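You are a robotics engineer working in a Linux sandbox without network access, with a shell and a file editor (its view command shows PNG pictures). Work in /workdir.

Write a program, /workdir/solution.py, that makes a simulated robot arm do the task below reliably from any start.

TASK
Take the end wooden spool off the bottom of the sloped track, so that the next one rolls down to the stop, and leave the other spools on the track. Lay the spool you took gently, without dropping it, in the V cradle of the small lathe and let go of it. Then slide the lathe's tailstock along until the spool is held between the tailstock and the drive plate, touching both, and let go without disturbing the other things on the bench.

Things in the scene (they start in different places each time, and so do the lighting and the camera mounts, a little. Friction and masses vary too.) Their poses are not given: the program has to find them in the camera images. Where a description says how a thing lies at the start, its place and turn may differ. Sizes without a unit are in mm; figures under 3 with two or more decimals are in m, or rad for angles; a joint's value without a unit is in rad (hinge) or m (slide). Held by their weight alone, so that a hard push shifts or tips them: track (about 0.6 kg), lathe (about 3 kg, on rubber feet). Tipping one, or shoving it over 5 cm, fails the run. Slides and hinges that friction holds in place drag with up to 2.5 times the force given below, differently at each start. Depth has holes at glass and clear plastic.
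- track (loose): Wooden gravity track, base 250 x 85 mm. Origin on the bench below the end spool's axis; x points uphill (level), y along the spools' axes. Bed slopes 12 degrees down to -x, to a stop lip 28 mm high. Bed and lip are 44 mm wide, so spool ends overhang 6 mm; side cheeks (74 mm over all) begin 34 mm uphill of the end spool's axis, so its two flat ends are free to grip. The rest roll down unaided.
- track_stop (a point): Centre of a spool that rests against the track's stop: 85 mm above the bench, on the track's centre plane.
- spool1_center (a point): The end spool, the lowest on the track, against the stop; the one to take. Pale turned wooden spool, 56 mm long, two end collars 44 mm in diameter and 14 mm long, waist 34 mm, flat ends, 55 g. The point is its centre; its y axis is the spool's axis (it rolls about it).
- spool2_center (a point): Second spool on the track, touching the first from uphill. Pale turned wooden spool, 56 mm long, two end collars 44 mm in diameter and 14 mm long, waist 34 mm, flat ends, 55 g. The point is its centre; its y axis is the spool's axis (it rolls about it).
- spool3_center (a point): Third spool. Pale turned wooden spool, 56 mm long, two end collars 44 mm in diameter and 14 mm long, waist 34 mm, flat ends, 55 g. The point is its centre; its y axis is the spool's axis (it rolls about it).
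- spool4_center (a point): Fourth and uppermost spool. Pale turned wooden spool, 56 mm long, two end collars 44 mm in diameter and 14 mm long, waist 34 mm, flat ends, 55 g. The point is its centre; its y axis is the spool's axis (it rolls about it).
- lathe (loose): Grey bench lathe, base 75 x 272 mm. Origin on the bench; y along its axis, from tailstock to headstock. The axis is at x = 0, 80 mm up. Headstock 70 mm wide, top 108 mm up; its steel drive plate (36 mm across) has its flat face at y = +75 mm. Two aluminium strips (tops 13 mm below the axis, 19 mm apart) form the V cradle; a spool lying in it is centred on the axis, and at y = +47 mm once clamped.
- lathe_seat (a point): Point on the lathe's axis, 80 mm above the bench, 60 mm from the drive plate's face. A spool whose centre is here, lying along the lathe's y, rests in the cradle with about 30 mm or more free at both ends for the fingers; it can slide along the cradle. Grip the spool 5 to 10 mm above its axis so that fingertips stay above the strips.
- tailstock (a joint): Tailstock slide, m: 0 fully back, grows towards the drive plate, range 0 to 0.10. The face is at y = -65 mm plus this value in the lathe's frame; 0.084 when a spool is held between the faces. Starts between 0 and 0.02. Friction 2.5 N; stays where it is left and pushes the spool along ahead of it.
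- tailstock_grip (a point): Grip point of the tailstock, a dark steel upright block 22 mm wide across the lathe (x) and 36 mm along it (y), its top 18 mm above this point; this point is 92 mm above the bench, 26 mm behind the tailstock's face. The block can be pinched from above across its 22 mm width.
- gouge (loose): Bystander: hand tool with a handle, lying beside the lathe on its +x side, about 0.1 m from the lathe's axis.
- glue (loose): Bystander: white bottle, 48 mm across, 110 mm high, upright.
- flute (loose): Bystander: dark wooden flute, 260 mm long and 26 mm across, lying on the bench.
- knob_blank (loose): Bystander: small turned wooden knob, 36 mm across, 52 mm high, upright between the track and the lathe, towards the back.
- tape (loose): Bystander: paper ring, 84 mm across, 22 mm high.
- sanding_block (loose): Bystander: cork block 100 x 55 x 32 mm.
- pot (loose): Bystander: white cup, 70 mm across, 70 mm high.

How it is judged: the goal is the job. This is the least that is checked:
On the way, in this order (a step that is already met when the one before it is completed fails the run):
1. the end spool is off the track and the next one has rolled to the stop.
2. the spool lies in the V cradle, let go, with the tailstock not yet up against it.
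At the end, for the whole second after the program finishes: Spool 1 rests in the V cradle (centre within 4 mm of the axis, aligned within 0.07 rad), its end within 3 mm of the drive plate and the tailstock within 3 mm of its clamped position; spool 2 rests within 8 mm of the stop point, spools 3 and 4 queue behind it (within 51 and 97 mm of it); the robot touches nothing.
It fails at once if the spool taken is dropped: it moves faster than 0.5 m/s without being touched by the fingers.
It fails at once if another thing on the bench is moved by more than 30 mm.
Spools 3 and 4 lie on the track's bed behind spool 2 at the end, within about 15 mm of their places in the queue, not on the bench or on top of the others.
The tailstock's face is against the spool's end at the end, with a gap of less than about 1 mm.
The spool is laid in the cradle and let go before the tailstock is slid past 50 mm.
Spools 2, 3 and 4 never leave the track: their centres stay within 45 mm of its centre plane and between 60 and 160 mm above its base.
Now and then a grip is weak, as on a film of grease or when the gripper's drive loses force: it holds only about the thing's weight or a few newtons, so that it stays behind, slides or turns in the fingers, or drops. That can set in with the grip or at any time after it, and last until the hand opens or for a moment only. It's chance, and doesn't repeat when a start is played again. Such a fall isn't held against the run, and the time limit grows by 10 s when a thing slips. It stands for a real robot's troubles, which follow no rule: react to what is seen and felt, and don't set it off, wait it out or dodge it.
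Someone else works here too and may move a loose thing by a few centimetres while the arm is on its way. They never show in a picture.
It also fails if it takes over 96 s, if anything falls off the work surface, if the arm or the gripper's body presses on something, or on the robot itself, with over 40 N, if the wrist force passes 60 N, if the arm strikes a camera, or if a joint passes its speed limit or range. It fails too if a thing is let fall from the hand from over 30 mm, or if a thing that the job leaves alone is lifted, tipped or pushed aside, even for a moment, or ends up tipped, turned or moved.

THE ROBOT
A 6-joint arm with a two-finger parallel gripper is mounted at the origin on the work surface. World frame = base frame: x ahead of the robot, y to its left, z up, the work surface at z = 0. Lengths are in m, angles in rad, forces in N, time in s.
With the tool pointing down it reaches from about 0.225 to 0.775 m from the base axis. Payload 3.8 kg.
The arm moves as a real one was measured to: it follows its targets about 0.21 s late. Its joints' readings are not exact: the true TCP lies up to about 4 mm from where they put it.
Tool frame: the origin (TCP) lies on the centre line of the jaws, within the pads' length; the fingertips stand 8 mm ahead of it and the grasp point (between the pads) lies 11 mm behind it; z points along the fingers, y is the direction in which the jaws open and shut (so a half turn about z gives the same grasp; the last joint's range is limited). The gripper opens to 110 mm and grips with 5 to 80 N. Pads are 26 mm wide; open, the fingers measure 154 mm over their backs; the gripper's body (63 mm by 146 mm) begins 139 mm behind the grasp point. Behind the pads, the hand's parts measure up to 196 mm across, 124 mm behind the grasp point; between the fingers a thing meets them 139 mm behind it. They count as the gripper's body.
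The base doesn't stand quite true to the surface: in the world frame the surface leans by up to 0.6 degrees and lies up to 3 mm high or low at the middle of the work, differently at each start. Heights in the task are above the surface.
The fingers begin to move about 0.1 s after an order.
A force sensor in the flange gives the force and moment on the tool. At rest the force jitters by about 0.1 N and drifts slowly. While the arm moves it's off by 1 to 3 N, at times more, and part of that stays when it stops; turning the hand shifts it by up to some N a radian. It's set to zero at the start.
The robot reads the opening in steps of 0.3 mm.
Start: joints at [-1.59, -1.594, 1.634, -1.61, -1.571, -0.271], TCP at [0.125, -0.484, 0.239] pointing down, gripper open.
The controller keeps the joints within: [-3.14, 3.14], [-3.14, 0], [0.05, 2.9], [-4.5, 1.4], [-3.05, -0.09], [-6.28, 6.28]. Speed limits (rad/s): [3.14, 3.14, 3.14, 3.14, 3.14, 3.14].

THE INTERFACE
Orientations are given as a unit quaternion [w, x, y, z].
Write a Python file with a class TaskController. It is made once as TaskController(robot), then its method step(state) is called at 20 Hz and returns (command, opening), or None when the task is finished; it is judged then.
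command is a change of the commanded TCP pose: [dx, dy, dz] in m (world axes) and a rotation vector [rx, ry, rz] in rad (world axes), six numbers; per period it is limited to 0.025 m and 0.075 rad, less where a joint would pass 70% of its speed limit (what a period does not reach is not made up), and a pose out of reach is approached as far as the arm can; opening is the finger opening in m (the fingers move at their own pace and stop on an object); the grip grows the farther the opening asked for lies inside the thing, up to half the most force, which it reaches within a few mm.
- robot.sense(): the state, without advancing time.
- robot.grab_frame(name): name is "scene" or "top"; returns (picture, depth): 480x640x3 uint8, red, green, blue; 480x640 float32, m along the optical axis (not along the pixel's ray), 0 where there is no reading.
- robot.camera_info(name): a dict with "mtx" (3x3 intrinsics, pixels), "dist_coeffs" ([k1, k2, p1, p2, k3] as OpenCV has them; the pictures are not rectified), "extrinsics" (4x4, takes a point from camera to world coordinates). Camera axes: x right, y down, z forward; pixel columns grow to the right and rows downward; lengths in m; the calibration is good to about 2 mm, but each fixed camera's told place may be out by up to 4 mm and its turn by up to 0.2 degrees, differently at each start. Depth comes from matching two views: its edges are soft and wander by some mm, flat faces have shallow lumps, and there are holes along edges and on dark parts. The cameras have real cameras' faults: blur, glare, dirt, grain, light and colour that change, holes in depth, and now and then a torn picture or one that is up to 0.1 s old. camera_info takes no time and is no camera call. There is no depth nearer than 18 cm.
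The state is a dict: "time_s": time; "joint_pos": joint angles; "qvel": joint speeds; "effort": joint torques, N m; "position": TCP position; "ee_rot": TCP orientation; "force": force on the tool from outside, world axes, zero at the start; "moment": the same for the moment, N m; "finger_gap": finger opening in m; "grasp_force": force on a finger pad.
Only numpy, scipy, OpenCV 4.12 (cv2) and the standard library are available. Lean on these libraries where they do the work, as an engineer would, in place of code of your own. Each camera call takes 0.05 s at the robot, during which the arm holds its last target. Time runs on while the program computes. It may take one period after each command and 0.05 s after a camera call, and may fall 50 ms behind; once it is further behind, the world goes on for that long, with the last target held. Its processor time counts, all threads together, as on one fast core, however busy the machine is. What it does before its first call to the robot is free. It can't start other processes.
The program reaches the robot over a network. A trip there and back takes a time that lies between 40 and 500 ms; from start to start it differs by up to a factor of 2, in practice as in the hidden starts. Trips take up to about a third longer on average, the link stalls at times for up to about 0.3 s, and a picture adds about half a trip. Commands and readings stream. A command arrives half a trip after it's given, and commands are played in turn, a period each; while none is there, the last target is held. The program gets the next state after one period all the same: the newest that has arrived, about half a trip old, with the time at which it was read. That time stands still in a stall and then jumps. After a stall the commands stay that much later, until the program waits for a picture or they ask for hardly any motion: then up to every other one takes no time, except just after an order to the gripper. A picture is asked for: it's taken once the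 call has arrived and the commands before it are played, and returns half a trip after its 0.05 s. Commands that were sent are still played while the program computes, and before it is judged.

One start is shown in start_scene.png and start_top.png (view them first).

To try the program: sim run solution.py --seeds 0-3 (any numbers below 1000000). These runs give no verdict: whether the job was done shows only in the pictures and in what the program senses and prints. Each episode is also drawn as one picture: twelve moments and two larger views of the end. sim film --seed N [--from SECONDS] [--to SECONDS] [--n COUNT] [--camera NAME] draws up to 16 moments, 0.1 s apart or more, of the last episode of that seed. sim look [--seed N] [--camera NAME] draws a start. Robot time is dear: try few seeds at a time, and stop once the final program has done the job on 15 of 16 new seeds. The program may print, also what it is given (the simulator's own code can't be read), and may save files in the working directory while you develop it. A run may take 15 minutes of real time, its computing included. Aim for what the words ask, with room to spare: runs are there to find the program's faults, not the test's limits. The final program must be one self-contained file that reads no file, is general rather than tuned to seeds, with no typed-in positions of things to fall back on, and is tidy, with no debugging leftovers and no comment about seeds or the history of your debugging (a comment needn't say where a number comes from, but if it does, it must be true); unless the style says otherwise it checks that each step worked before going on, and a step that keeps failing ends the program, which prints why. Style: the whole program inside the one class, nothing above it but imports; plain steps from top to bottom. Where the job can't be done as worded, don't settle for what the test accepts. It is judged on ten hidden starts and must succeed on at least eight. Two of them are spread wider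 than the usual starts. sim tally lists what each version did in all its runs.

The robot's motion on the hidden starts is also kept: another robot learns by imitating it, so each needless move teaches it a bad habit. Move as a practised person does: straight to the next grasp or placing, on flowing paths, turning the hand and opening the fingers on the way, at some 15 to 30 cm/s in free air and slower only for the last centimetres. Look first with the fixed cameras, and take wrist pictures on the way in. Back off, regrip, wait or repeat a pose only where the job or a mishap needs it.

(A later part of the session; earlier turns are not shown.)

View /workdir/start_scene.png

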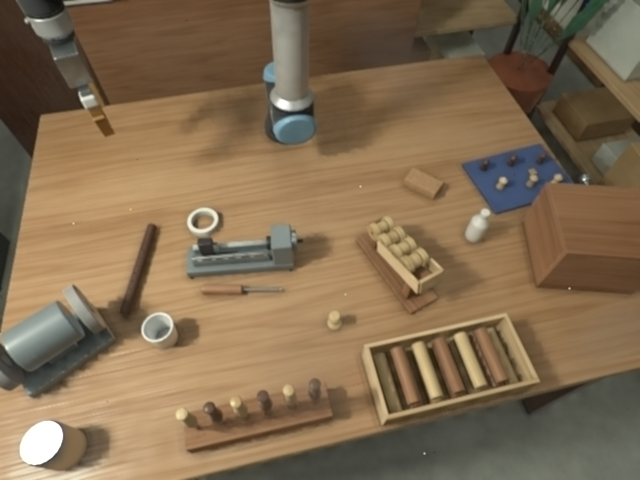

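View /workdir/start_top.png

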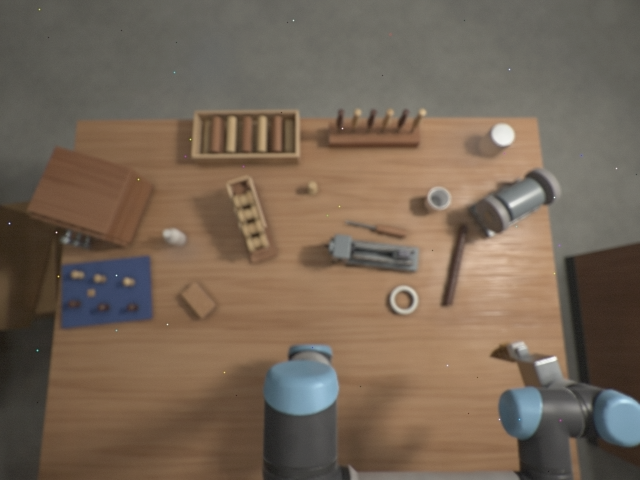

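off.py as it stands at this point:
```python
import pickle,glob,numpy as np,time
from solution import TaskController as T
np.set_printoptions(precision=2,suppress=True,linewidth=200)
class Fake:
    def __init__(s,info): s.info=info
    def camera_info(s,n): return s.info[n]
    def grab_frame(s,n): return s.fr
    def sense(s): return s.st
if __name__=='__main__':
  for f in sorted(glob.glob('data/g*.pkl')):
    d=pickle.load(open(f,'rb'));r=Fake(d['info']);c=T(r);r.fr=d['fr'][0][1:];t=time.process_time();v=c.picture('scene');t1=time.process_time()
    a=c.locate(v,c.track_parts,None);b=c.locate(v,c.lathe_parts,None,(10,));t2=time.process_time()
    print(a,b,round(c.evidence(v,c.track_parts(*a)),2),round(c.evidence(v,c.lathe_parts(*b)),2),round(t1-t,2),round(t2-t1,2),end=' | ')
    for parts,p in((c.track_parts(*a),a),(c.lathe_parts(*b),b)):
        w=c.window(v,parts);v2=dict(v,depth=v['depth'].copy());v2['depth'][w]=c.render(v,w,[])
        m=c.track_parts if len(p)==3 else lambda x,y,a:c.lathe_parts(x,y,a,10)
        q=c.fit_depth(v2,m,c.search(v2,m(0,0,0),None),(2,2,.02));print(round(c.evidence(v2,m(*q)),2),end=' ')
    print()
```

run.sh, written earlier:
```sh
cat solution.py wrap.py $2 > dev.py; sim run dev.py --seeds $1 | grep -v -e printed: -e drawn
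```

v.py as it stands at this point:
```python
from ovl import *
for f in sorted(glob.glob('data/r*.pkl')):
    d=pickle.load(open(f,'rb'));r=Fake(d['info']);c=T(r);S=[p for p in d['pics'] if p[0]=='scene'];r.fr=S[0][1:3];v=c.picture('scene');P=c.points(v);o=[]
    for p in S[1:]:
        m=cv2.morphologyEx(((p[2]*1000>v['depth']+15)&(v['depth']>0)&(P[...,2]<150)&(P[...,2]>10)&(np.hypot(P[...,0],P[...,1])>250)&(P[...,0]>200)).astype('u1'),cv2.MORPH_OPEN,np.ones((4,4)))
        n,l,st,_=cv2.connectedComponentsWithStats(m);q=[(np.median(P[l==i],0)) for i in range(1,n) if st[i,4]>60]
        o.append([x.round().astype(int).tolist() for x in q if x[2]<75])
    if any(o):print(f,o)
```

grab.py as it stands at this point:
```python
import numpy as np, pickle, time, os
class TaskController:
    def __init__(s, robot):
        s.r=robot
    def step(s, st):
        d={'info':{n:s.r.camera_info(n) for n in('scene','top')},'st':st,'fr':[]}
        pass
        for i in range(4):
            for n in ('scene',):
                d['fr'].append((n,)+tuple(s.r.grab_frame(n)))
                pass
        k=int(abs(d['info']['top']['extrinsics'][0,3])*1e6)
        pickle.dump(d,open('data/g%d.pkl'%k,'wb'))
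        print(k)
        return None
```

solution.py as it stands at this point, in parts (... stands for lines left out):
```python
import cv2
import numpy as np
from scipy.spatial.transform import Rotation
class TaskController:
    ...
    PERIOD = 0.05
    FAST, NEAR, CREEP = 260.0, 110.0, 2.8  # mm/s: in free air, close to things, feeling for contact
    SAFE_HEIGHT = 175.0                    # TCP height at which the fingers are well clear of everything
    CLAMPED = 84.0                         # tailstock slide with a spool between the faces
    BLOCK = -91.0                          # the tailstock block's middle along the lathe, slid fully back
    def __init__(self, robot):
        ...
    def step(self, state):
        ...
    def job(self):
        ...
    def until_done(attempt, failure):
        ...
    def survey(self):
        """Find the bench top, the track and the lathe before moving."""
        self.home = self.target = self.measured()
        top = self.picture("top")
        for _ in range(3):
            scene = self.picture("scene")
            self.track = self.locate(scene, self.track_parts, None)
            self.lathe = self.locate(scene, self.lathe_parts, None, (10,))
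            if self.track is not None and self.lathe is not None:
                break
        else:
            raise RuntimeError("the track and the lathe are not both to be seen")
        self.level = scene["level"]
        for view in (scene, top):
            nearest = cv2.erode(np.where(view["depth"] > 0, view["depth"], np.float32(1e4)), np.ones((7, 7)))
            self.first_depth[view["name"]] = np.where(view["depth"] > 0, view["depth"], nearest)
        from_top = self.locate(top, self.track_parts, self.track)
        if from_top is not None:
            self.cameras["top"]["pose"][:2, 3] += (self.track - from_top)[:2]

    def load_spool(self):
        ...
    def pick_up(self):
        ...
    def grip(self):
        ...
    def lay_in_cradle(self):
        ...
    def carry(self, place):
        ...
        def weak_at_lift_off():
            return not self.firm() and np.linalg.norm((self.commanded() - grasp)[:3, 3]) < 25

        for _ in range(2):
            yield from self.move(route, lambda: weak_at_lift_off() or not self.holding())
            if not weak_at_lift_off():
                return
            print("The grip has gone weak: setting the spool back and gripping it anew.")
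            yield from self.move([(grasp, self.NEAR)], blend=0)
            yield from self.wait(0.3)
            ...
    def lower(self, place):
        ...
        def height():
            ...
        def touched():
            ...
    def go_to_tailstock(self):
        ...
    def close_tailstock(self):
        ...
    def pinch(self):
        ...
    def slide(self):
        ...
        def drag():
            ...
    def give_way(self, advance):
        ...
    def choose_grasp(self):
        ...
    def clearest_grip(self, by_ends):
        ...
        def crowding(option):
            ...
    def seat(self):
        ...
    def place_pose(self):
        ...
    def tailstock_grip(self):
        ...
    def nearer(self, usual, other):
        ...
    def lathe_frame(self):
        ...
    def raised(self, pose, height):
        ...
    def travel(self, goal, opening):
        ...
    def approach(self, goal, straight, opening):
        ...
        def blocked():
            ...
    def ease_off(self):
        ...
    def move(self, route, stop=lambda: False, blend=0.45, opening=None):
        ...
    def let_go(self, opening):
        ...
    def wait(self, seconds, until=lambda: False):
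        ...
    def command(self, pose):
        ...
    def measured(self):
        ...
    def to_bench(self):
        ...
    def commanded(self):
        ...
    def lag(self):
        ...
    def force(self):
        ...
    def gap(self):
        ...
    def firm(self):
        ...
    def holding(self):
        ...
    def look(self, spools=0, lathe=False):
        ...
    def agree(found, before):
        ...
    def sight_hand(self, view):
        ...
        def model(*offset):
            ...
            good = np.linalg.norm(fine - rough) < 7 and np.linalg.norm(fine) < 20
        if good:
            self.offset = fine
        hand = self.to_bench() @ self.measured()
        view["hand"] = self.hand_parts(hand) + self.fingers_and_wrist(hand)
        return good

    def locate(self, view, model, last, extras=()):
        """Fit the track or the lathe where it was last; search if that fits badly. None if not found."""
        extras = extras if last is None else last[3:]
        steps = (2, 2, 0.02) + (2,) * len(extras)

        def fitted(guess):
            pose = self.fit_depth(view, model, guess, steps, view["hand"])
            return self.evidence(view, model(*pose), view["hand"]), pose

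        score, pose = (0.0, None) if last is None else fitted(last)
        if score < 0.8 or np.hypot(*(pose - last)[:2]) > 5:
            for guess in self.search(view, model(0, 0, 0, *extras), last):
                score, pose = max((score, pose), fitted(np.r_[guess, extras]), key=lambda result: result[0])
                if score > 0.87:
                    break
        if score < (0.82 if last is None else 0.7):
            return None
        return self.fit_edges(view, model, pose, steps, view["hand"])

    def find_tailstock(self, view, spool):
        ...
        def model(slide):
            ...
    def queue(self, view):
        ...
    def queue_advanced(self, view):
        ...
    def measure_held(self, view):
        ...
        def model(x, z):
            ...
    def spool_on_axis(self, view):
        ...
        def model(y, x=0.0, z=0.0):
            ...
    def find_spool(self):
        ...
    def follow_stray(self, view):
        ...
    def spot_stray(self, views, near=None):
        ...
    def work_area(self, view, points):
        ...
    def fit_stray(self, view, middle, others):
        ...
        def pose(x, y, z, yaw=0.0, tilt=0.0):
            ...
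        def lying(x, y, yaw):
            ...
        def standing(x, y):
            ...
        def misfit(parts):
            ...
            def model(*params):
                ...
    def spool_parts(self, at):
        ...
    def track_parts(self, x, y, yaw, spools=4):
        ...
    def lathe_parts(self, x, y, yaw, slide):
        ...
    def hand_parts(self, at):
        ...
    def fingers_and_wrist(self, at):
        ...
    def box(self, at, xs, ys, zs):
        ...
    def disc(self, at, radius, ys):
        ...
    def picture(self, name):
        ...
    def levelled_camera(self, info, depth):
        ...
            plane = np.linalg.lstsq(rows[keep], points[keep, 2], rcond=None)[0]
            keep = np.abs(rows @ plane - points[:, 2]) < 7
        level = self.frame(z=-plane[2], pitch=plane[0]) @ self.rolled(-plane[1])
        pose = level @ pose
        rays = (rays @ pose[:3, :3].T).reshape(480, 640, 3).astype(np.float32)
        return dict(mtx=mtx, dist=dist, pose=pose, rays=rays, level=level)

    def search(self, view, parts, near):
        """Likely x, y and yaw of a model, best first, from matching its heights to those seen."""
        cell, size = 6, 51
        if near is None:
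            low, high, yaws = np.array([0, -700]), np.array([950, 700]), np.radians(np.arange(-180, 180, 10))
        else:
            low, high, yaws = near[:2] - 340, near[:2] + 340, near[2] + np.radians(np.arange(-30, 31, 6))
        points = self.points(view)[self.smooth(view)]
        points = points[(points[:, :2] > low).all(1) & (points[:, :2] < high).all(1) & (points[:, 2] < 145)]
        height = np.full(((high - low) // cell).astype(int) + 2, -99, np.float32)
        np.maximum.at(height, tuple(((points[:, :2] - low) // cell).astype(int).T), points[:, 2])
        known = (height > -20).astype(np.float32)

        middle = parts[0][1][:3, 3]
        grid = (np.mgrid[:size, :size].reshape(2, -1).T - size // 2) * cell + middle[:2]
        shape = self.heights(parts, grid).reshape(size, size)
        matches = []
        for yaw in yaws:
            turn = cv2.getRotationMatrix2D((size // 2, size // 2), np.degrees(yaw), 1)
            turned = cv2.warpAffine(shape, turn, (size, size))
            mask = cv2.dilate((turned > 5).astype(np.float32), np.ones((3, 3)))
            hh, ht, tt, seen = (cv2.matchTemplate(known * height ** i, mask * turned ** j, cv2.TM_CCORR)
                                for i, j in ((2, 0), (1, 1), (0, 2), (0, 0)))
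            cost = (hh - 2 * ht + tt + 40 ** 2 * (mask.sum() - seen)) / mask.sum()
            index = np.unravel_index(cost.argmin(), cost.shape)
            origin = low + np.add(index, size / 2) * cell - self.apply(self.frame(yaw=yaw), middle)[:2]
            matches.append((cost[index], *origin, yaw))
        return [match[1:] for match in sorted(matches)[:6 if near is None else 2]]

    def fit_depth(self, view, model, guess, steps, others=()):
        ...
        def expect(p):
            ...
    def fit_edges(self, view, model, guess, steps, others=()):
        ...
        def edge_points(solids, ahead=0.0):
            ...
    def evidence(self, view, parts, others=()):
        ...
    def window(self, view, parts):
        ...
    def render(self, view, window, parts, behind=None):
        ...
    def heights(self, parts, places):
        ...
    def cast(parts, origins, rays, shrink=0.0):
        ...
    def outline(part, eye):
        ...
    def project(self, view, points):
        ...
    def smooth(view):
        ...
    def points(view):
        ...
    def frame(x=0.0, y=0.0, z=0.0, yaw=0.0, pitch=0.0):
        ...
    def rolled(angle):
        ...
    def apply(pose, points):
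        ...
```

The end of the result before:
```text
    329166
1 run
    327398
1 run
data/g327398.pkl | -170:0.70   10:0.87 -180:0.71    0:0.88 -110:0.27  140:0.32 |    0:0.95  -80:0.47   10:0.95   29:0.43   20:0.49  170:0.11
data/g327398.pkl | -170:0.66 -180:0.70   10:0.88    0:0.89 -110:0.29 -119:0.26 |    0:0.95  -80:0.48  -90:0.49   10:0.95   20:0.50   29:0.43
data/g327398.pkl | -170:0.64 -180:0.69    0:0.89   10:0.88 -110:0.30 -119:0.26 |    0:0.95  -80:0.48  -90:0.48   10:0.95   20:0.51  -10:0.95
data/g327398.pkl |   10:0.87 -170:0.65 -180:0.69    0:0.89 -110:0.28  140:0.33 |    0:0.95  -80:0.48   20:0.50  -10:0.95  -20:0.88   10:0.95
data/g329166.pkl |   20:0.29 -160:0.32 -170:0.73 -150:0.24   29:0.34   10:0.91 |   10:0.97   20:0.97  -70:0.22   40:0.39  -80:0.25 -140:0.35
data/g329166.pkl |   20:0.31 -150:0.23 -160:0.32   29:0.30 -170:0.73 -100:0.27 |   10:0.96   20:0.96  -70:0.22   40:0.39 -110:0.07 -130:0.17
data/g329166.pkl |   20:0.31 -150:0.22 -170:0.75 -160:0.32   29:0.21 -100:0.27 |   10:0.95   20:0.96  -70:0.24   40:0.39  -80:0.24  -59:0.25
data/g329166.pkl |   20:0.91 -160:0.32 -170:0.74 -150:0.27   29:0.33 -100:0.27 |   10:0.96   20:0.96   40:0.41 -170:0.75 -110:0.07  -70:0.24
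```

```bash
cd /workdir; sed -i "s/range(4)/range(2)/; s/for n in ('scene',):$/for n in ('scene','top'):/" grab.py; cp data/g329166.pkl keep/s100.pkl; cp data/g327398.pkl keep/s114.pkl; sim run grab.py --seeds 100 | tail -1
cat > off3.py <<'E'
from off import *
import cv2
def search(c,points,parts,yaws,unk,dil,fill,low=np.array([0,-700]),high=np.array([950,700]),cap=None):
    cell,size=6,51
    points = points[(points[:, :2] > low).all(1) & (points[:, :2] < high).all(1) & (points[:, 2] < 145)]
    height = np.full(((high - low) // cell).astype(int) + 2, -99, np.float32)
    np.maximum.at(height, tuple(((points[:, :2] - low) // cell).astype(int).T), points[:, 2])
    known = (height > -20).astype(np.float32);middle = parts[0][1][:3, 3]
    grid = (np.mgrid[:size, :size].reshape(2, -1).T - size // 2) * cell + middle[:2]
    shape = c.heights(parts, grid).reshape(size, size);M=[]
    for yaw in yaws:
        t = cv2.warpAffine(shape, cv2.getRotationMatrix2D((25,25), np.degrees(yaw), 1), (size, size))
        mask = cv2.dilate((t > 5).astype(np.float32), np.ones((dil, dil)))
        if fill: mask*=cv2.morphologyEx(t,cv2.MORPH_GRADIENT,np.ones((3,3)))<fill
        hh, ht, tt, seen = (cv2.matchTemplate(known * height ** i, mask * t ** j, cv2.TM_CCORR) for i, j in ((2, 0), (1, 1), (0, 2), (0, 0)))
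        cost = (hh - 2 * ht + tt + unk ** 2 * (mask.sum() - seen)) / mask.sum()
        index = np.unravel_index(cost.argmin(), cost.shape)
        M.append((cost[index],*(low + np.add(index, size / 2) * cell - c.apply(c.frame(yaw=yaw), middle)[:2]),yaw))
    return np.array(sorted(M))
D=[]
for f in sorted(glob.glob('old/g*.pkl'))+['data/g329166.pkl']+sorted(glob.glob('data/r*.pkl'))[::2]:
    d=pickle.load(open(f,'rb'));fr={p[0]:p[1:3] for p in (d['fr'] if 'fr' in d else d['pics'])[1::-1]};r=Fake(d['info']);c=T(r);V={}
    for n in fr: r.fr=fr[n];V[n]=c.picture(n)
    tr=[c.locate(V['top'],c.track_parts,None),c.locate(V['scene'],c.lathe_parts,None,(10,))]
    if tr[0] is None:tr[0]=c.locate(V['scene'],c.track_parts,None);print('top fail',f)
    D.append((c,V,tr))
Y=np.radians(np.arange(-180,180,10))
for cams in (['scene'],['scene','top']):
  for sm,unk,dil,fill in ((1,40,3,0),(0,40,3,0),(1,40,5,50),(0,40,5,50),(1,30,5,50)):
    o=[]
    for k in (0,1):
      R=[]
      for c,V,tr in D:
        P=np.vstack([c.points(V[n])[c.smooth(V[n]) if sm else V[n]['depth']>0] for n in cams])
        M=search(c,P,c.track_parts(0,0,0) if k==0 else c.lathe_parts(0,0,0,10),Y,unk,dil,fill)
        good=(np.hypot(*(M[:,1:3]-tr[k][:2]).T)<25)&(abs(M[:,3]-tr[k][2])<.25)
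        R.append(M[~good,0].min()/M[good,0].min() if good.any() else 0)
      o.append(np.sort(R)[[0,1,2,len(R)//2]])
    print(cams,sm,unk,dil,fill,*o)
E
OMP_NUM_THREADS=1 python3 off3.py
```

```text
1 run
['scene'] 1 40 3 0 [0.88 0.99 1.   1.09] [1.25 1.32 1.34 1.56]
['scene'] 0 40 3 0 [0.95 0.99 1.01 1.12] [1.12 1.22 1.27 1.43]
['scene'] 1 40 5 50 [0.91 0.93 0.93 1.11] [1.07 1.07 1.1  1.36]
['scene'] 0 40 5 50 [1.14 1.23 1.23 1.35] [1.01 1.02 1.02 1.3 ]
['scene'] 1 30 5 50 [1.09 1.1  1.13 1.34] [1.28 1.34 1.36 1.64]
['scene', 'top'] 1 40 3 0 [1.05 1.1  1.12 1.22] [1.33 1.49 1.51 2.28]
['scene', 'top'] 0 40 3 0 [0.86 0.94 0.94 1.14] [1.05 1.15 1.21 1.52]
['scene', 'top'] 1 40 5 50 [1.28 1.49 1.53 2.26] [1.6  1.77 1.82 3.22]
['scene', 'top'] 0 40 5 50 [1.38 1.51 1.54 1.79] [1.11 1.17 1.18 1.76]
['scene', 'top'] 1 30 5 50 [1.45 1.91 1.92 2.46] [1.6  1.76 1.9  3.54]
```

```bash
cd /workdir; python3 - <<'E'
s=open('solution.py').read()
def rep(a,b):
    global s
    assert a in s,a
    s=s.replace(a,b)
rep('''            self.track = self.locate(scene, self.track_parts, None)
            self.lathe = self.locate(scene, self.lathe_parts, None, (10,))''','''            self.track = self.locate(scene, self.track_parts, None, other_views=[top])
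            self.lathe = self.locate(scene, self.lathe_parts, None, extras=(10,), other_views=[top])''')
rep("def locate(self, view, model, last, extras=()):","def locate(self, view, model, last, extras=(), other_views=()):")
rep("self.search(view, model(0, 0, 0, *extras), last)","self.search([view, *other_views], model(0, 0, 0, *extras), last)")
rep("(0.82 if last","(0.8 if last")
rep("def search(self, view, parts, near)","def search(self, views, parts, near)")
rep("points = self.points(view)[self.smooth(view)]\n","points = np.vstack([self.points(view)[self.smooth(view)] for view in views])\n")
rep('''            mask = cv2.dilate((turned > 5).astype(np.float32), np.ones((3, 3)))
''','''            # The model and a rim of bench around it count, except at steps, where depth is unreliable.
            mask = cv2.dilate((turned > 5).astype(np.float32), np.ones((5, 5)))
            mask *= cv2.morphologyEx(turned, cv2.MORPH_GRADIENT, np.ones((3, 3))) < 50
''')
rep("40 ** 2 * (mask","30 ** 2 * (mask")
rep("[:6 if near is None else 2]","[:8 if near is None else 4]")
open('solution.py','w').write(s)
E
cat > off4.py <<'E'
from off import *
g=np.random.default_rng(0);bad=n=0;ts=[]
for f in sorted(glob.glob('old/g*.pkl'))+['data/g329166.pkl']+sorted(glob.glob('data/r*.pkl')):
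    d=pickle.load(open(f,'rb'));fr={p[0]:p[1:3] for p in (d['fr'] if 'fr' in d else d['pics'])[1::-1]};r=Fake(d['info']);c=T(r)
    cnt=[];r.grab_frame=lambda n:(cnt.append(n),fr[n])[1];c.state=d.get('st') or d['pics'][0][3]
    t=time.process_time();c.survey();ts.append(time.process_time()-t);assert len(cnt)==2
    looks=[(c.picture('scene'),4,1,1)]
    for p in d.get('pics',[])[2:4]:
        if p[0]!='scene' or 'look' not in p[4] or 'find' in p[4]:continue
        fr['scene']=p[1:3];c.state=p[3];v=c.picture('scene');c.sight_hand(v);pk='pick' in p[4];looks.append((v,4 if pk else 3,1,not pk))
    for v,k,a,b in looks:
        for m,true in [(lambda *q:c.track_parts(*q,k),c.track)]*a+[(c.lathe_parts,c.lathe)]*b:
            an=g.uniform(0,6.3);q=true.copy();q[:3]+=[*(g.uniform(15,60)*np.array([np.cos(an),np.sin(an)])),g.uniform(-.25,.25)]
            o=c.locate(v,m,q);n+=1
            if not c.agree(o,true):bad+=1;print(f,k,len(true),true,o)
print(n,bad,np.max(ts),np.mean(ts))
E
OMP_NUM_THREADS=1 python3 off4.py; awk 'length>120{print FNR}' solution.py
```

```text
147 0 0.8204941519999949 0.7021053317368422
```

```bash
cd /workdir; sim run solution.py --seeds 200-215 | grep -v -e printed: -e drawn | sed 's/(forces.*limit)//'; sim tally | tail -1
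python3 - <<'E'
import cv2,glob,numpy as np
T=[]
for k in range(200,216):
    im=cv2.imread(glob.glob('pics/film_*_%d.png'%k)[0])[675:,600:]
    t=cv2.resize(im[130:310,120:490],None,fx=1.35,fy=1.35,interpolation=cv2.INTER_CUBIC);cv2.putText(t,str(k),(4,16),0,.6,(0,255,255),2);T.append(t)
cv2.imwrite('o.png',np.vstack([np.hstack(T[i:i+4]) for i in range(0,16,4)]))
E
```

View /workdir/o.png

```text
seed 200: ran (26.31 s, 0.7 s of it while the program computed)
  peaks : {'wrist_N': 12.91, 'joint_speed': 0.37}
    Done: the spool is held between the tailstock and the drive plate.
seed 201: ran (25.24 s, 0.69 s of it while the program computed)
  peaks : {'wrist_N': 9.26, 'joint_speed': 0.38}
    Done: the spool is held between the tailstock and the drive plate.
seed 202: ran (24.73 s, 0.62 s of it while the program computed)
  peaks : {'wrist_N': 12.03, 'joint_speed': 0.38}
    Done: the spool is held between the tailstock and the drive plate.
seed 203: ran (27.13 s, 0.73 s of it while the program computed)
  peaks : {'wrist_N': 13.04, 'joint_speed': 0.38}
    Done: the spool is held between the tailstock and the drive plate.
seed 204: ran (30.13 s, 0.88 s of it while the program computed)
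  peaks : {'wrist_N': 48.61, 'joint_speed': 0.37}
    The grip has gone weak: setting the spool back and gripping it anew.
    Done: the spool is held between the tailstock and the drive plate.
seed 205: ran (24.47 s, 0.6 s of it while the program computed)
  peaks : {'wrist_N': 10.54, 'joint_speed': 0.37}
    Done: the spool is held between the tailstock and the drive plate.
seed 206: ran (26.1 s, 0.69 s of it while the program computed)
  peaks : {'wrist_N': 12.84, 'joint_speed': 0.39}
    Done: the spool is held between the tailstock and the drive plate.
seed 207: ran (24.52 s, 0.78 s of it while the program computed)
  peaks : {'wrist_N': 12.32, 'joint_speed': 0.36}
    Done: the spool is held between the tailstock and the drive plate.
seed 208: ran (27.47 s, 0.9 s of it while the program computed)
  peaks : {'wrist_N': 17.5, 'joint_speed': 0.38}
    Done: the spool is held between the tailstock and the drive plate.
seed 209: ran (24.33 s, 0.66 s of it while the program computed)
  peaks : {'wrist_N': 12.99, 'joint_speed': 0.37}
    Done: the spool is held between the tailstock and the drive plate.
seed 210: ran (24.19 s, 0.66 s of it while the program computed)
  peaks : {'wrist_N': 11.48, 'joint_speed': 0.37}
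    Done: the spool is held between the tailstock and the drive plate.
seed 211: ran (25.71 s, 0.59 s of it while the program computed)
  peaks : {'wrist_N': 14.55, 'joint_speed': 0.38}
    Done: the spool is held between the tailstock and the drive plate.
seed 212: ran (23.54 s, 0.66 s of it while the program computed)
  peaks : {'wrist_N': 14.04, 'joint_speed': 0.36}
    Done: the spool is held between the tailstock and the drive plate.
seed 213: ran (23.91 s, 0.73 s of it while the program computed)
  peaks : {'wrist_N': 12.29, 'joint_speed': 0.36}
    Done: the spool is held between the tailstock and the drive plate.
seed 214: ran (28.87 s, 0.71 s of it while the program computed)
  peaks : {'wrist_N': 18.36, 'joint_speed': 0.37}
    Done: the spool is held between the tailstock and the drive plate.
seed 215: ran (26.24 s, 0.74 s of it while the program computed)
  peaks : {'wrist_N': 10.65, 'joint_speed': 0.38}
    The grip has gone weak: setting the spool back and gripping it anew.
    Done: the spool is held between the tailstock and the drive plate.
16 run
version 15, solution.py as it stands: 16 runs, on seeds 200-215; peak wrist force 49 N, highest fall 0 mm, largest shift of a thing to be left alone 0 mm
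```

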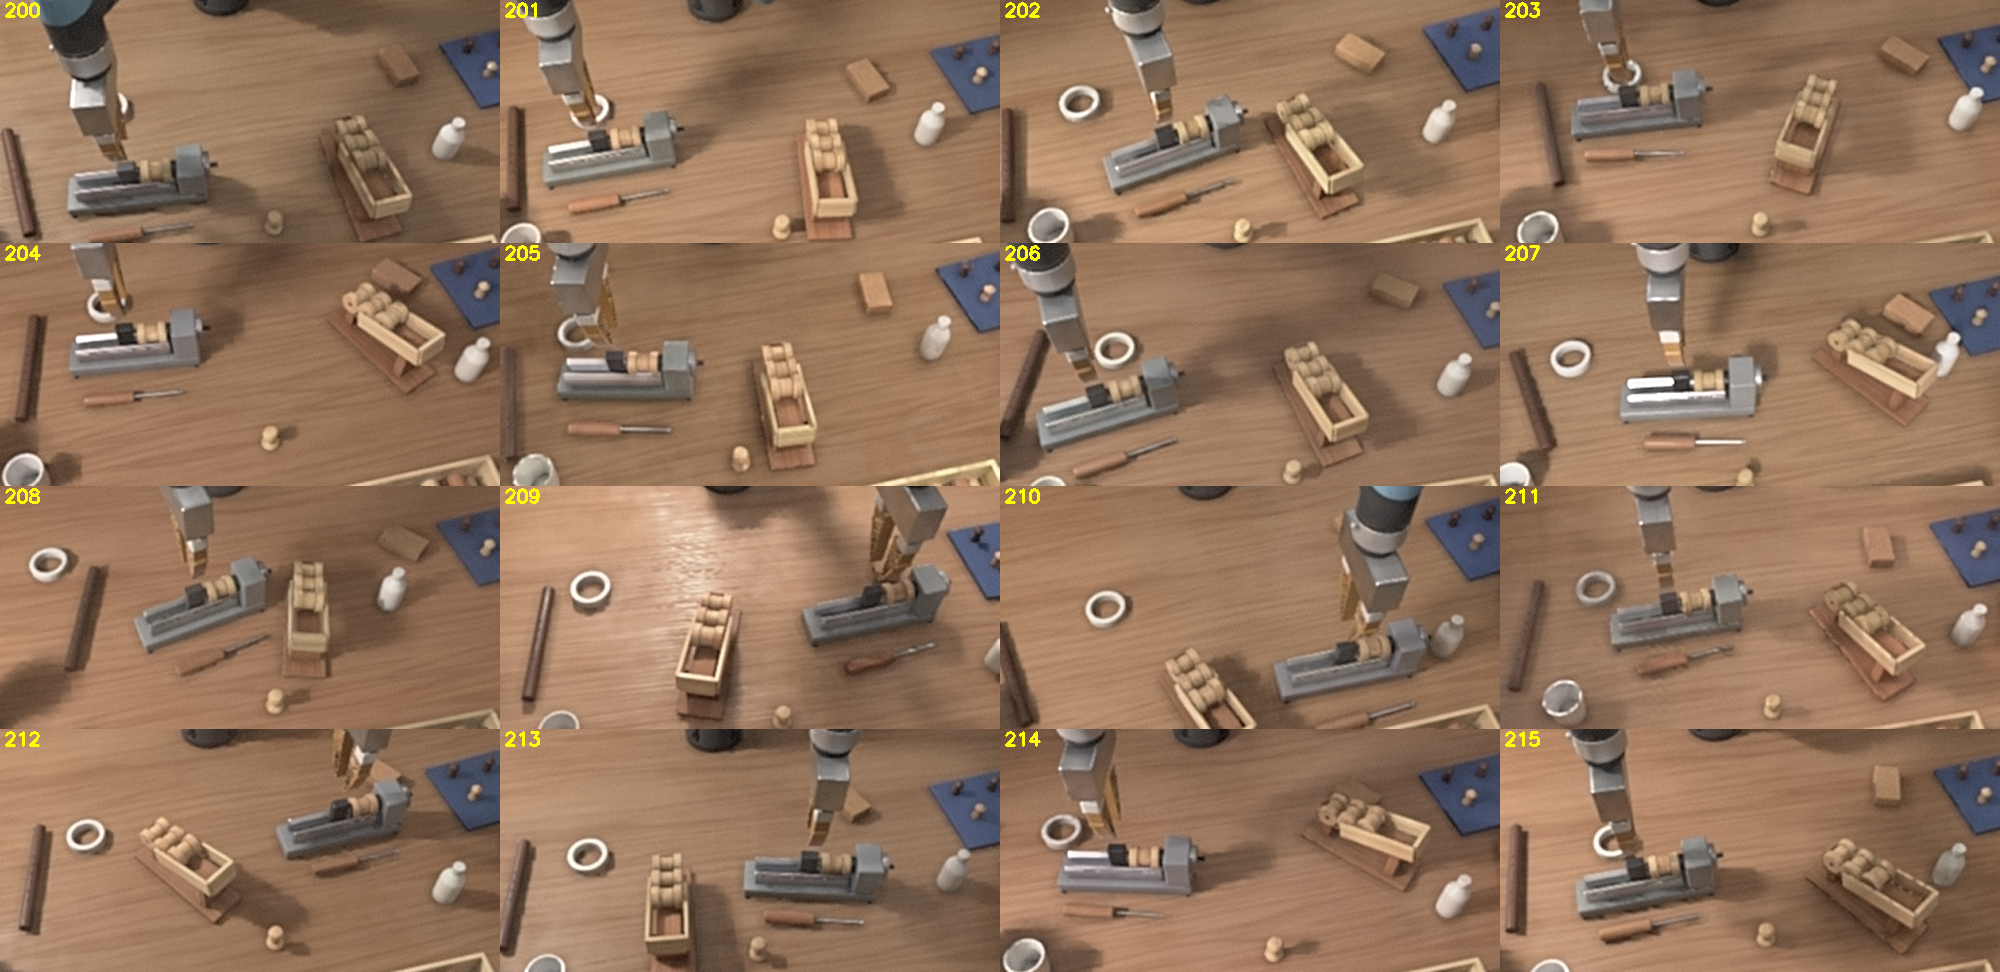

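```bash
cd /workdir; cat > weak.py <<'E'

B2=TaskController
class TaskController(B2):
    n=0
    def step(s,st):
        r=super().step(st)
        if r is None or s.n>70: return None
        if 'carry' in s.tag or s.n: s.n+=1
        if 1<=s.n<=8: return r[0],.0562
        return r
E
bash run.sh 204 weak.py | grep -v look
python3 - <<'E'
s=open('solution.py').read()
a='''            yield from self.move([(grasp, self.NEAR)], blend=0)
'''
assert a in s
s=s.replace(a,'''            self.opening = self.gap() - 0.5  # A light grip lets a sagged spool slide back up the pads.
'''+a)
open('solution.py','w').write(s)
E
bash run.sh 204-205 weak.py | grep -v look
```

```text
seed 204: ran (12.64 s, 0.59 s of it while the program computed)
  peaks (forces smoothed over 0.04 s; joint_speed as a share of its limit): {'wrist_N': 2.58, 'joint_speed': 0.31}
    The grip has gone weak: setting the spool back and gripping it anew.
1 run
seed 204: ran (12.54 s, 0.47 s of it while the program computed)
  peaks (forces smoothed over 0.04 s; joint_speed as a share of its limit): {'wrist_N': 2.75, 'joint_speed': 0.31}
    The grip has gone weak: setting the spool back and gripping it anew.
seed 205: ran (12.16 s, 0.44 s of it while the program computed)
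  peaks (forces smoothed over 0.04 s; joint_speed as a share of its limit): {'wrist_N': 13.09, 'joint_speed': 0.22}
    The grip has gone weak: setting the spool back and gripping it anew.
    The grip has gone weak: setting the spool back and gripping it anew.
2 run
```

```bash
cd /workdir; for k in $(ls -t data | head -2 | cut -c2-7); do python3 - $k <<'E'
import pickle,sys
L=pickle.load(open('data/r%s.pkl'%sys.argv[1],'rb'))['log'];i=[j for j,l in enumerate(L) if 'carry' in l['tag']][0]
for n,l in enumerate(L[i:i+56]):
    if n%2==0:print(n+1,l['tag'][-26:],'%.1f %.1f Fz %.1f open %.1f gap %.1f g %.1f'%(l['cmd'][2,3],l['position'][2]*1e3,l['force'][2],l['open'],l['finger_gap']*1e3,l['grasp_force']))
E
done
```

```text
Traceback (most recent call last):
  File "<stdin>", line 2, in <module>
FileNotFoundError: [Errno 2] No such file or directory: 'data/r329166.pkl'
Traceback (most recent call last):
  File "<stdin>", line 2, in <module>
FileNotFoundError: [Errno 2] No such file or directory: 'data/r327398.pkl'
```

```bash
cd /workdir; cat > weak.py <<'E'

B2=TaskController
class TaskController(B2):
    n=0;back=0
    def step(s,st):
        if s.n>50:s.steps=iter(())
        r=super().step(st)
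        if r is None: return None
        if 'carry' in s.tag or s.n: s.n+=1
        if s.n and s.n%2:print(s.n,s.tag[-26:],'%.1f %.1f Fz %.1f open %.1f gap %.1f g %.1f'%(s.target[2,3],st['position'][2]*1e3,st['force'][2],s.opening,s.gap(),st['grasp_force']))
        if -1<=s.n<=11 and s.n: return r[0],.0561
        return r
E
cp solution.py new.py; sed -i '/A light grip lets/d' solution.py; bash run.sh 204 weak.py | grep -v look; cp new.py solution.py; bash run.sh 204 weak.py | grep -v look
```

```text
seed 204: ran (11.57 s, 0.54 s of it while the program computed)
  peaks (forces smoothed over 0.04 s; joint_speed as a share of its limit): {'wrist_N': 1.7, 'joint_speed': 0.31}
    1 l/lay_in_cradle/carry/move 87.7 87.7 Fz 1.3 open 36.0 gap 54.1 g 39.9
    3 l/lay_in_cradle/carry/move 89.3 87.7 Fz 2.1 open 36.0 gap 54.1 g 39.9
    5 l/lay_in_cradle/carry/move 94.9 87.7 Fz 2.1 open 36.0 gap 54.1 g 39.9
    7 l/lay_in_cradle/carry/move 105.3 87.6 Fz 1.5 open 36.0 gap 54.7 g 23.4
    The grip has gone weak: setting the spool back and gripping it anew.
    9 l/lay_in_cradle/carry/move 94.5 87.9 Fz -0.3 open 36.0 gap 56.0 g 2.7
    11 l/lay_in_cradle/carry/move 87.6 88.8 Fz -1.1 open 36.0 gap 56.0 g 1.9
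    13 l/lay_in_cradle/carry/wait 87.6 91.1 Fz -1.5 open 36.0 gap 56.0 g 1.8
    15 l/lay_in_cradle/carry/wait 87.6 97.7 Fz 0.7 open 36.0 gap 56.0 g 1.7
    17 l/lay_in_cradle/carry/wait 87.6 95.4 Fz -0.2 open 36.0 gap 56.0 g 1.7
    19 l/lay_in_cradle/carry/wait 87.6 92.1 Fz 0.4 open 36.0 gap 56.0 g 1.7
    21 l/lay_in_cradle/carry/wait 87.6 89.2 Fz 0.5 open 36.0 gap 54.1 g 39.9
    23 n_cradle/carry/let_go/wait 87.6 88.2 Fz 0.3 open 66.0 gap 54.1 g 39.9
    25 n_cradle/carry/let_go/wait 87.6 87.9 Fz 0.2 open 66.0 gap 54.1 g 39.9
    27 n_cradle/carry/let_go/wait 87.6 87.7 Fz 0.5 open 66.0 gap 54.1 g 39.9
    29 n_cradle/carry/let_go/wait 87.6 87.7 Fz 1.5 open 66.0 gap 54.1 g 39.9
    31 _in_cradle/carry/grip/wait 87.6 87.6 Fz 0.3 open 36.0 gap 63.4 g 0.0
    33 _in_cradle/carry/grip/wait 87.6 87.6 Fz 0.2 open 36.0 gap 65.6 g 0.0
    35 _in_cradle/carry/grip/wait 87.6 87.6 Fz 0.2 open 36.0 gap 66.1 g 0.0
    37 _in_cradle/carry/grip/wait 87.6 87.6 Fz 0.2 open 36.0 gap 66.1 g 0.0
    39 l/lay_in_cradle/carry/move 87.7 87.6 Fz 0.4 open 36.0 gap 54.1 g 40.1
    41 l/lay_in_cradle/carry/move 89.3 87.6 Fz 0.4 open 36.0 gap 54.1 g 39.9
    43 l/lay_in_cradle/carry/move 94.9 87.6 Fz 0.3 open 36.0 gap 54.1 g 39.9
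    45 l/lay_in_cradle/carry/move 105.3 87.6 Fz 0.3 open 36.0 gap 54.1 g 39.9
    47 l/lay_in_cradle/carry/move 118.4 87.6 Fz -0.0 open 36.0 gap 54.1 g 39.9
    49 l/lay_in_cradle/carry/move 132.1 88.1 Fz -0.7 open 36.0 gap 54.1 g 39.9
    51 l/lay_in_cradle/carry/move 144.5 90.5 Fz -1.4 open 36.0 gap 54.1 g 39.9
    key 300886
1 run
seed 204: ran (11.47 s, 0.44 s of it while the program computed)
  peaks (forces smoothed over 0.04 s; joint_speed as a share of its limit): {'wrist_N': 3.39, 'joint_speed': 0.31}
    1 l/lay_in_cradle/carry/move 88.4 88.5 Fz 2.1 open 36.0 gap 54.1 g 39.9
    3 l/lay_in_cradle/carry/move 90.0 88.4 Fz 2.8 open 36.0 gap 54.1 g 39.9
    5 l/lay_in_cradle/carry/move 95.7 88.4 Fz 3.0 open 36.0 gap 54.1 g 39.9
    7 l/lay_in_cradle/carry/move 106.0 88.4 Fz 2.6 open 36.0 gap 54.7 g 23.2
    The grip has gone weak: setting the spool back and gripping it anew.
    9 l/lay_in_cradle/carry/move 95.2 88.6 Fz -0.5 open 55.3 gap 56.0 g 2.7
    11 l/lay_in_cradle/carry/move 88.3 90.4 Fz -1.2 open 55.3 gap 56.0 g 1.8
    13 l/lay_in_cradle/carry/wait 88.3 93.1 Fz -2.1 open 55.3 gap 56.0 g 1.8
    15 l/lay_in_cradle/carry/wait 88.3 96.9 Fz -0.1 open 55.3 gap 56.0 g 1.7
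    17 l/lay_in_cradle/carry/wait 88.3 95.3 Fz -0.3 open 55.3 gap 56.0 g 1.7
    19 l/lay_in_cradle/carry/wait 88.3 92.1 Fz 0.0 open 55.3 gap 55.8 g 6.1
    21 l/lay_in_cradle/carry/wait 88.3 90.2 Fz 0.7 open 55.3 gap 55.5 g 8.8
    23 n_cradle/carry/let_go/wait 88.3 88.9 Fz 0.4 open 66.0 gap 55.5 g 9.2
    25 n_cradle/carry/let_go/wait 88.3 88.5 Fz 0.0 open 66.0 gap 55.5 g 9.2
    27 n_cradle/carry/let_go/wait 88.3 88.4 Fz 2.0 open 66.0 gap 55.5 g 9.2
    29 n_cradle/carry/let_go/wait 88.3 88.4 Fz 2.5 open 66.0 gap 55.5 g 9.2
    31 _in_cradle/carry/grip/wait 88.3 88.3 Fz 0.3 open 36.0 gap 63.4 g 0.0
    33 _in_cradle/carry/grip/wait 88.3 88.3 Fz 0.7 open 36.0 gap 65.8 g 0.0
    35 _in_cradle/carry/grip/wait 88.3 88.3 Fz 0.5 open 36.0 gap 66.1 g 0.0
    37 _in_cradle/carry/grip/wait 88.3 88.3 Fz 0.4 open 36.0 gap 66.1 g 0.0
    39 _in_cradle/carry/grip/wait 88.3 88.3 Fz 0.5 open 36.0 gap 56.8 g 0.0
    41 l/lay_in_cradle/carry/move 88.9 88.3 Fz 0.3 open 36.0 gap 54.1 g 39.9
    43 l/lay_in_cradle/carry/move 92.2 88.3 Fz 0.4 open 36.0 gap 54.1 g 39.9
    45 l/lay_in_cradle/carry/move 100.3 88.3 Fz 0.5 open 36.0 gap 55.2 g 12.1
    The grip has gone weak: setting the spool back and gripping it anew.
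    47 l/lay_in_cradle/carry/move 89.5 88.3 Fz 0.5 open 54.7 gap 55.2 g 11.7
    49 l/lay_in_cradle/carry/wait 88.3 88.5 Fz -0.0 open 54.7 gap 55.2 g 11.7
    51 l/lay_in_cradle/carry/wait 88.3 89.9 Fz -0.7 open 54.7 gap 55.2 g 11.7
    key 300886
1 run
```

```bash
cd /workdir; sed -i 's/if -1<=s.n<=11 and s.n: return r\[0\],.0561/if 1<=s.n<=9: return r[0],.0566/; s/s.n>50/s.n>34/; s/if s.n and s.n%2:/if 10<s.n<28 and s.n%2:/' weak.py
sed -i '/A light grip lets/d' solution.py; bash run.sh 204 weak.py | grep -v look; cp new.py solution.py; bash run.sh 204 weak.py | grep -v look
```

```text
seed 204: stopped at 8.35 s: the force at the wrist passed 60 N (8.35 s, 0.61 s of it while the program computed)
  peaks (forces smoothed over 0.04 s; joint_speed as a share of its limit): {'wrist_N': 60.4, 'joint_speed': 0.31}
    The grip has gone weak: setting the spool back and gripping it anew.
    11 l/lay_in_cradle/carry/move 88.0 89.2 Fz -0.7 open 36.0 gap 56.6 g 0.0
    13 l/lay_in_cradle/carry/wait 88.0 91.2 Fz -0.9 open 36.0 gap 56.6 g 0.0
    15 l/lay_in_cradle/carry/wait 88.0 98.2 Fz 0.8 open 36.0 gap 56.6 g 0.0
    17 l/lay_in_cradle/carry/wait 88.0 96.4 Fz 37.3 open 36.0 gap 53.9 g 40.0
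1 run
seed 204: ran (10.82 s, 0.57 s of it while the program computed)
  peaks (forces smoothed over 0.04 s; joint_speed as a share of its limit): {'wrist_N': 2.19, 'joint_speed': 0.31}
    The grip has gone weak: setting the spool back and gripping it anew.
    11 l/lay_in_cradle/carry/wait 88.1 89.2 Fz 0.7 open 55.0 gap 56.6 g 0.0
    13 n_cradle/carry/let_go/wait 88.1 89.4 Fz 0.6 open 66.0 gap 56.6 g 0.0
    15 n_cradle/carry/let_go/wait 88.1 88.5 Fz 0.0 open 66.0 gap 56.6 g 0.0
    17 n_cradle/carry/let_go/wait 88.1 88.3 Fz 0.1 open 66.0 gap 56.6 g 0.0
    19 n_cradle/carry/let_go/wait 88.1 88.2 Fz 1.1 open 66.0 gap 55.5 g 6.7
    21 _in_cradle/carry/grip/wait 88.1 88.1 Fz 0.4 open 36.0 gap 64.2 g 0.0
    23 _in_cradle/carry/grip/wait 88.1 88.1 Fz 0.1 open 36.0 gap 65.6 g 0.0
    25 _in_cradle/carry/grip/wait 88.1 88.1 Fz 0.4 open 36.0 gap 66.1 g 0.0
    27 _in_cradle/carry/grip/wait 88.1 88.1 Fz 0.1 open 36.0 gap 66.1 g 0.0
    key 300886
1 run
```

```bash
cd /workdir; cat >> weak.py <<'E'
    def firm(s): return super().firm() or 1<=s.n<8
E
bash run.sh 204 weak.py | grep -v look; diff new.py solution.py && grep -c "light grip" solution.py
```

```text
seed 204: ran (10.71 s, 0.52 s of it while the program computed)
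  peaks (forces smoothed over 0.04 s; joint_speed as a share of its limit): {'wrist_N': 7.57, 'joint_speed': 0.31}
    The grip has gone weak: setting the spool back and gripping it anew.
    11 l/lay_in_cradle/carry/move 96.1 89.5 Fz -0.6 open 55.8 gap 56.6 g 0.0
    13 l/lay_in_cradle/carry/move 88.1 92.1 Fz -1.0 open 55.8 gap 56.6 g 0.0
    15 l/lay_in_cradle/carry/wait 88.1 102.0 Fz 0.7 open 55.8 gap 56.6 g 0.0
    17 l/lay_in_cradle/carry/wait 88.1 103.6 Fz -0.3 open 55.8 gap 56.0 g 0.7
    19 l/lay_in_cradle/carry/wait 88.1 102.3 Fz 4.6 open 55.8 gap 55.8 g 2.0
    21 l/lay_in_cradle/carry/wait 88.1 96.5 Fz 5.3 open 55.8 gap 55.8 g 2.8
    23 l/lay_in_cradle/carry/wait 88.1 91.9 Fz 5.7 open 55.8 gap 55.8 g 3.3
    25 l/lay_in_cradle/carry/wait 88.1 90.2 Fz 6.6 open 55.8 gap 55.8 g 3.5
    27 n_cradle/carry/let_go/wait 88.1 89.2 Fz 6.7 open 66.0 gap 55.8 g 3.6
    key 300886
1 run
1
```

```bash
cd /workdir; sim run solution.py --seeds 300-315 | grep -v -e printed: -e drawn | sed 's/(forces.*limit)//'; sim tally | tail -1
python3 - <<'E'
import cv2,glob,numpy as np
T=[]
for k in range(300,316):
    im=cv2.imread(glob.glob('pics/film_*_%d.png'%k)[0])[675:,600:]
    t=cv2.resize(im[130:310,120:490],None,fx=1.35,fy=1.35,interpolation=cv2.INTER_CUBIC);cv2.putText(t,str(k),(4,16),0,.6,(0,255,255),2);T.append(t)
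cv2.imwrite('o.png',np.vstack([np.hstack(T[i:i+4]) for i in range(0,16,4)]))
E
grep -n -i -e seed -e debug -e todo -e 'open(' solution.py; awk 'length>120{print FNR}' solution.py; wc -l solution.py
```

View /workdir/o.png

```text
seed 300: ran (24.02 s, 0.57 s of it while the program computed)
  peaks : {'wrist_N': 13.15, 'joint_speed': 0.35}
    Done: the spool is held between the tailstock and the drive plate.
seed 301: ran (24.33 s, 0.49 s of it while the program computed)
  peaks : {'wrist_N': 12.68, 'joint_speed': 0.36}
    Done: the spool is held between the tailstock and the drive plate.
seed 302: ran (23.7 s, 0.79 s of it while the program computed)
  peaks : {'wrist_N': 12.88, 'joint_speed': 0.36}
    Done: the spool is held between the tailstock and the drive plate.
seed 303: ran (24.92 s, 0.48 s of it while the program computed)
  peaks : {'wrist_N': 22.67, 'joint_speed': 0.35}
    The grip has gone weak: setting the spool back and gripping it anew.
    Done: the spool is held between the tailstock and the drive plate.
seed 304: ran (24.76 s, 0.7 s of it while the program computed)
  peaks : {'wrist_N': 10.46, 'joint_speed': 0.36}
    Done: the spool is held between the tailstock and the drive plate.
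seed 305: ran (23.73 s, 0.57 s of it while the program computed)
  peaks : {'wrist_N': 14.28, 'joint_speed': 0.37}
    Done: the spool is held between the tailstock and the drive plate.
seed 306: ran (26.43 s, 0.68 s of it while the program computed)
  peaks : {'wrist_N': 21.85, 'joint_speed': 0.36}
    Done: the spool is held between the tailstock and the drive plate.
seed 307: ran (27.02 s, 0.72 s of it while the program computed)
  peaks : {'wrist_N': 13.83, 'joint_speed': 0.39}
    Done: the spool is held between the tailstock and the drive plate.
seed 308: ran (24.37 s, 0.7 s of it while the program computed)
  peaks : {'wrist_N': 9.79, 'joint_speed': 0.36}
    Done: the spool is held between the tailstock and the drive plate.
seed 309: ran (27.04 s, 0.53 s of it while the program computed)
  peaks : {'wrist_N': 12.32, 'joint_speed': 0.37}
    Done: the spool is held between the tailstock and the drive plate.
seed 310: ran (28.52 s, 0.79 s of it while the program computed)
  peaks : {'wrist_N': 12.73, 'joint_speed': 0.39}
    Done: the spool is held between the tailstock and the drive plate.
seed 311: ran (28.61 s, 0.69 s of it while the program computed)
  peaks : {'wrist_N': 12.9, 'joint_speed': 0.37}
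    Done: the spool is held between the tailstock and the drive plate.
seed 312: ran (27.14 s, 0.72 s of it while the program computed)
  peaks : {'wrist_N': 9.98, 'joint_speed': 0.38}
    Done: the spool is held between the tailstock and the drive plate.
seed 313: ran (27.89 s, 0.69 s of it while the program computed)
  peaks : {'wrist_N': 11.65, 'joint_speed': 0.38}
    Done: the spool is held between the tailstock and the drive plate.
seed 314: ran (26.63 s, 0.68 s of it while the program computed)
  peaks : {'wrist_N': 15.83, 'joint_speed': 0.37}
    Done: the spool is held between the tailstock and the drive plate.
seed 315: ran (26.79 s, 0.84 s of it while the program computed)
  peaks : {'wrist_N': 16.08, 'joint_speed': 0.37}
    Done: the spool is held between the tailstock and the drive plate.
16 run
version 23, solution.py as it stands: 16 runs, on seeds 300-315; peak wrist force 23 N, highest fall 0 mm, largest shift of a thing to be left alone 0 mm
940 solution.py
```

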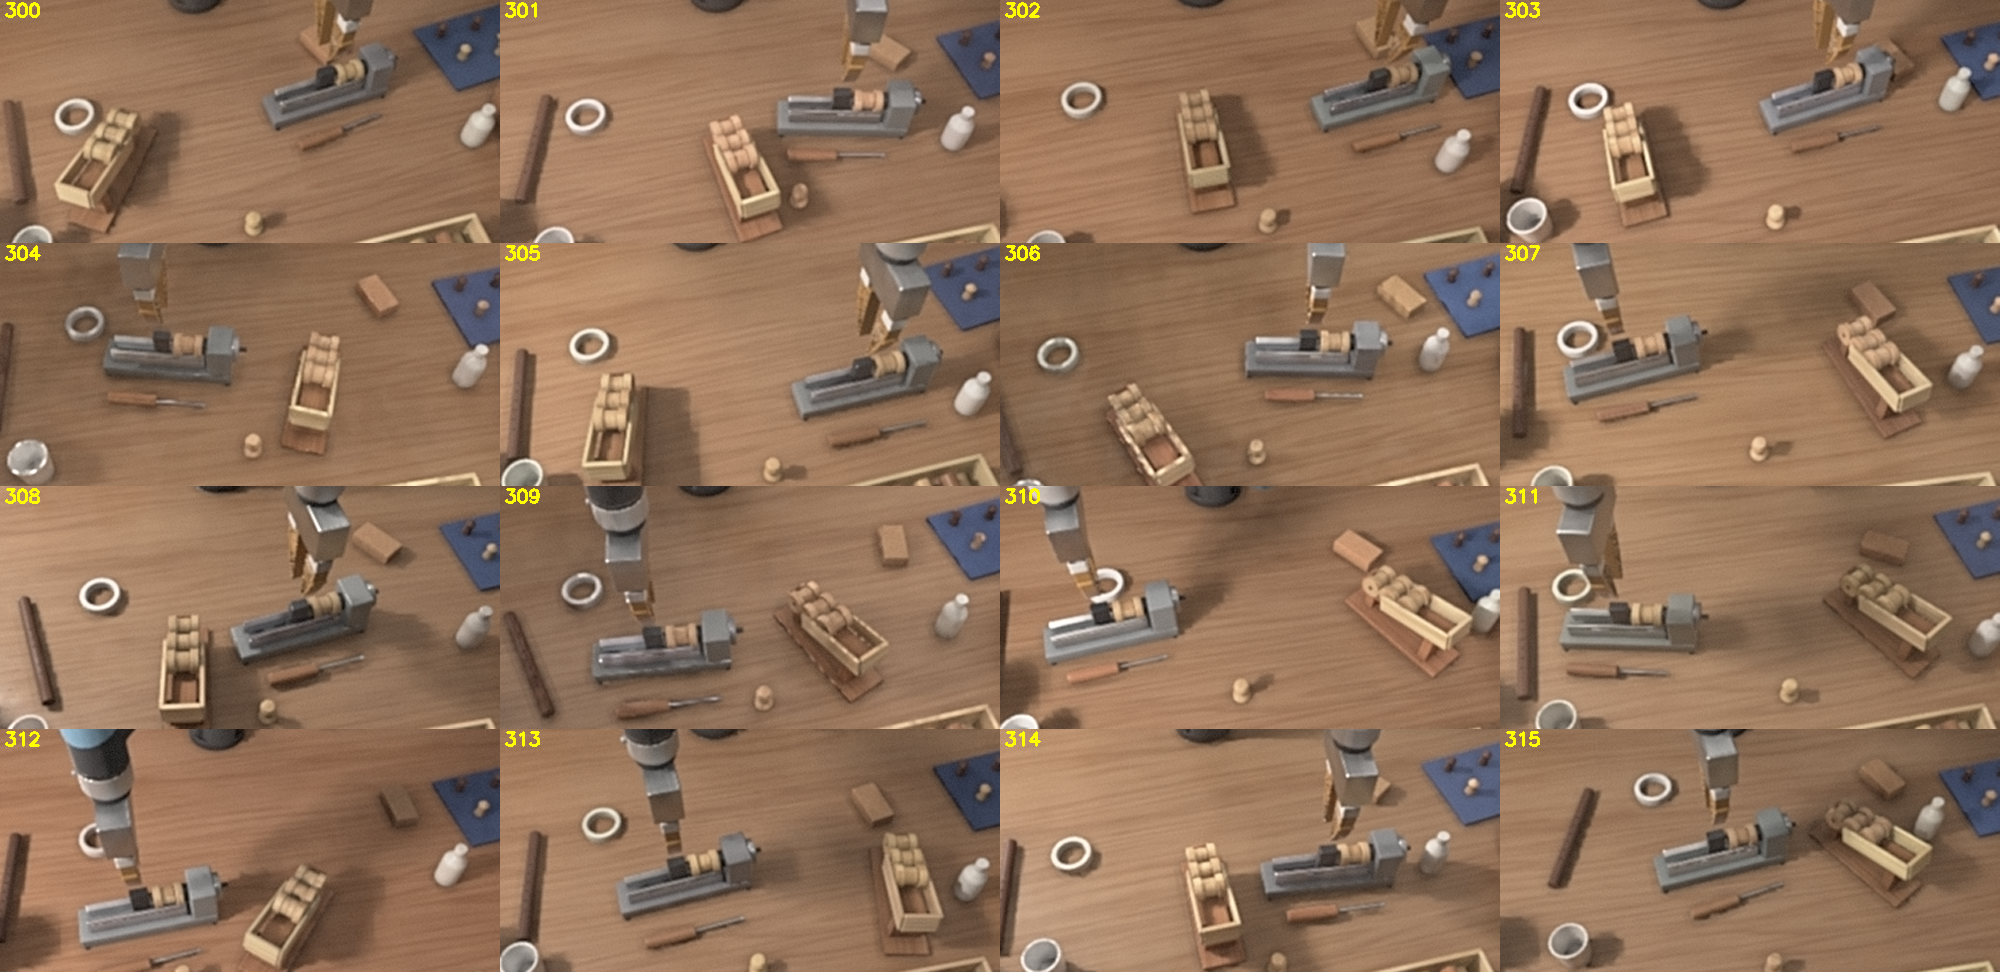

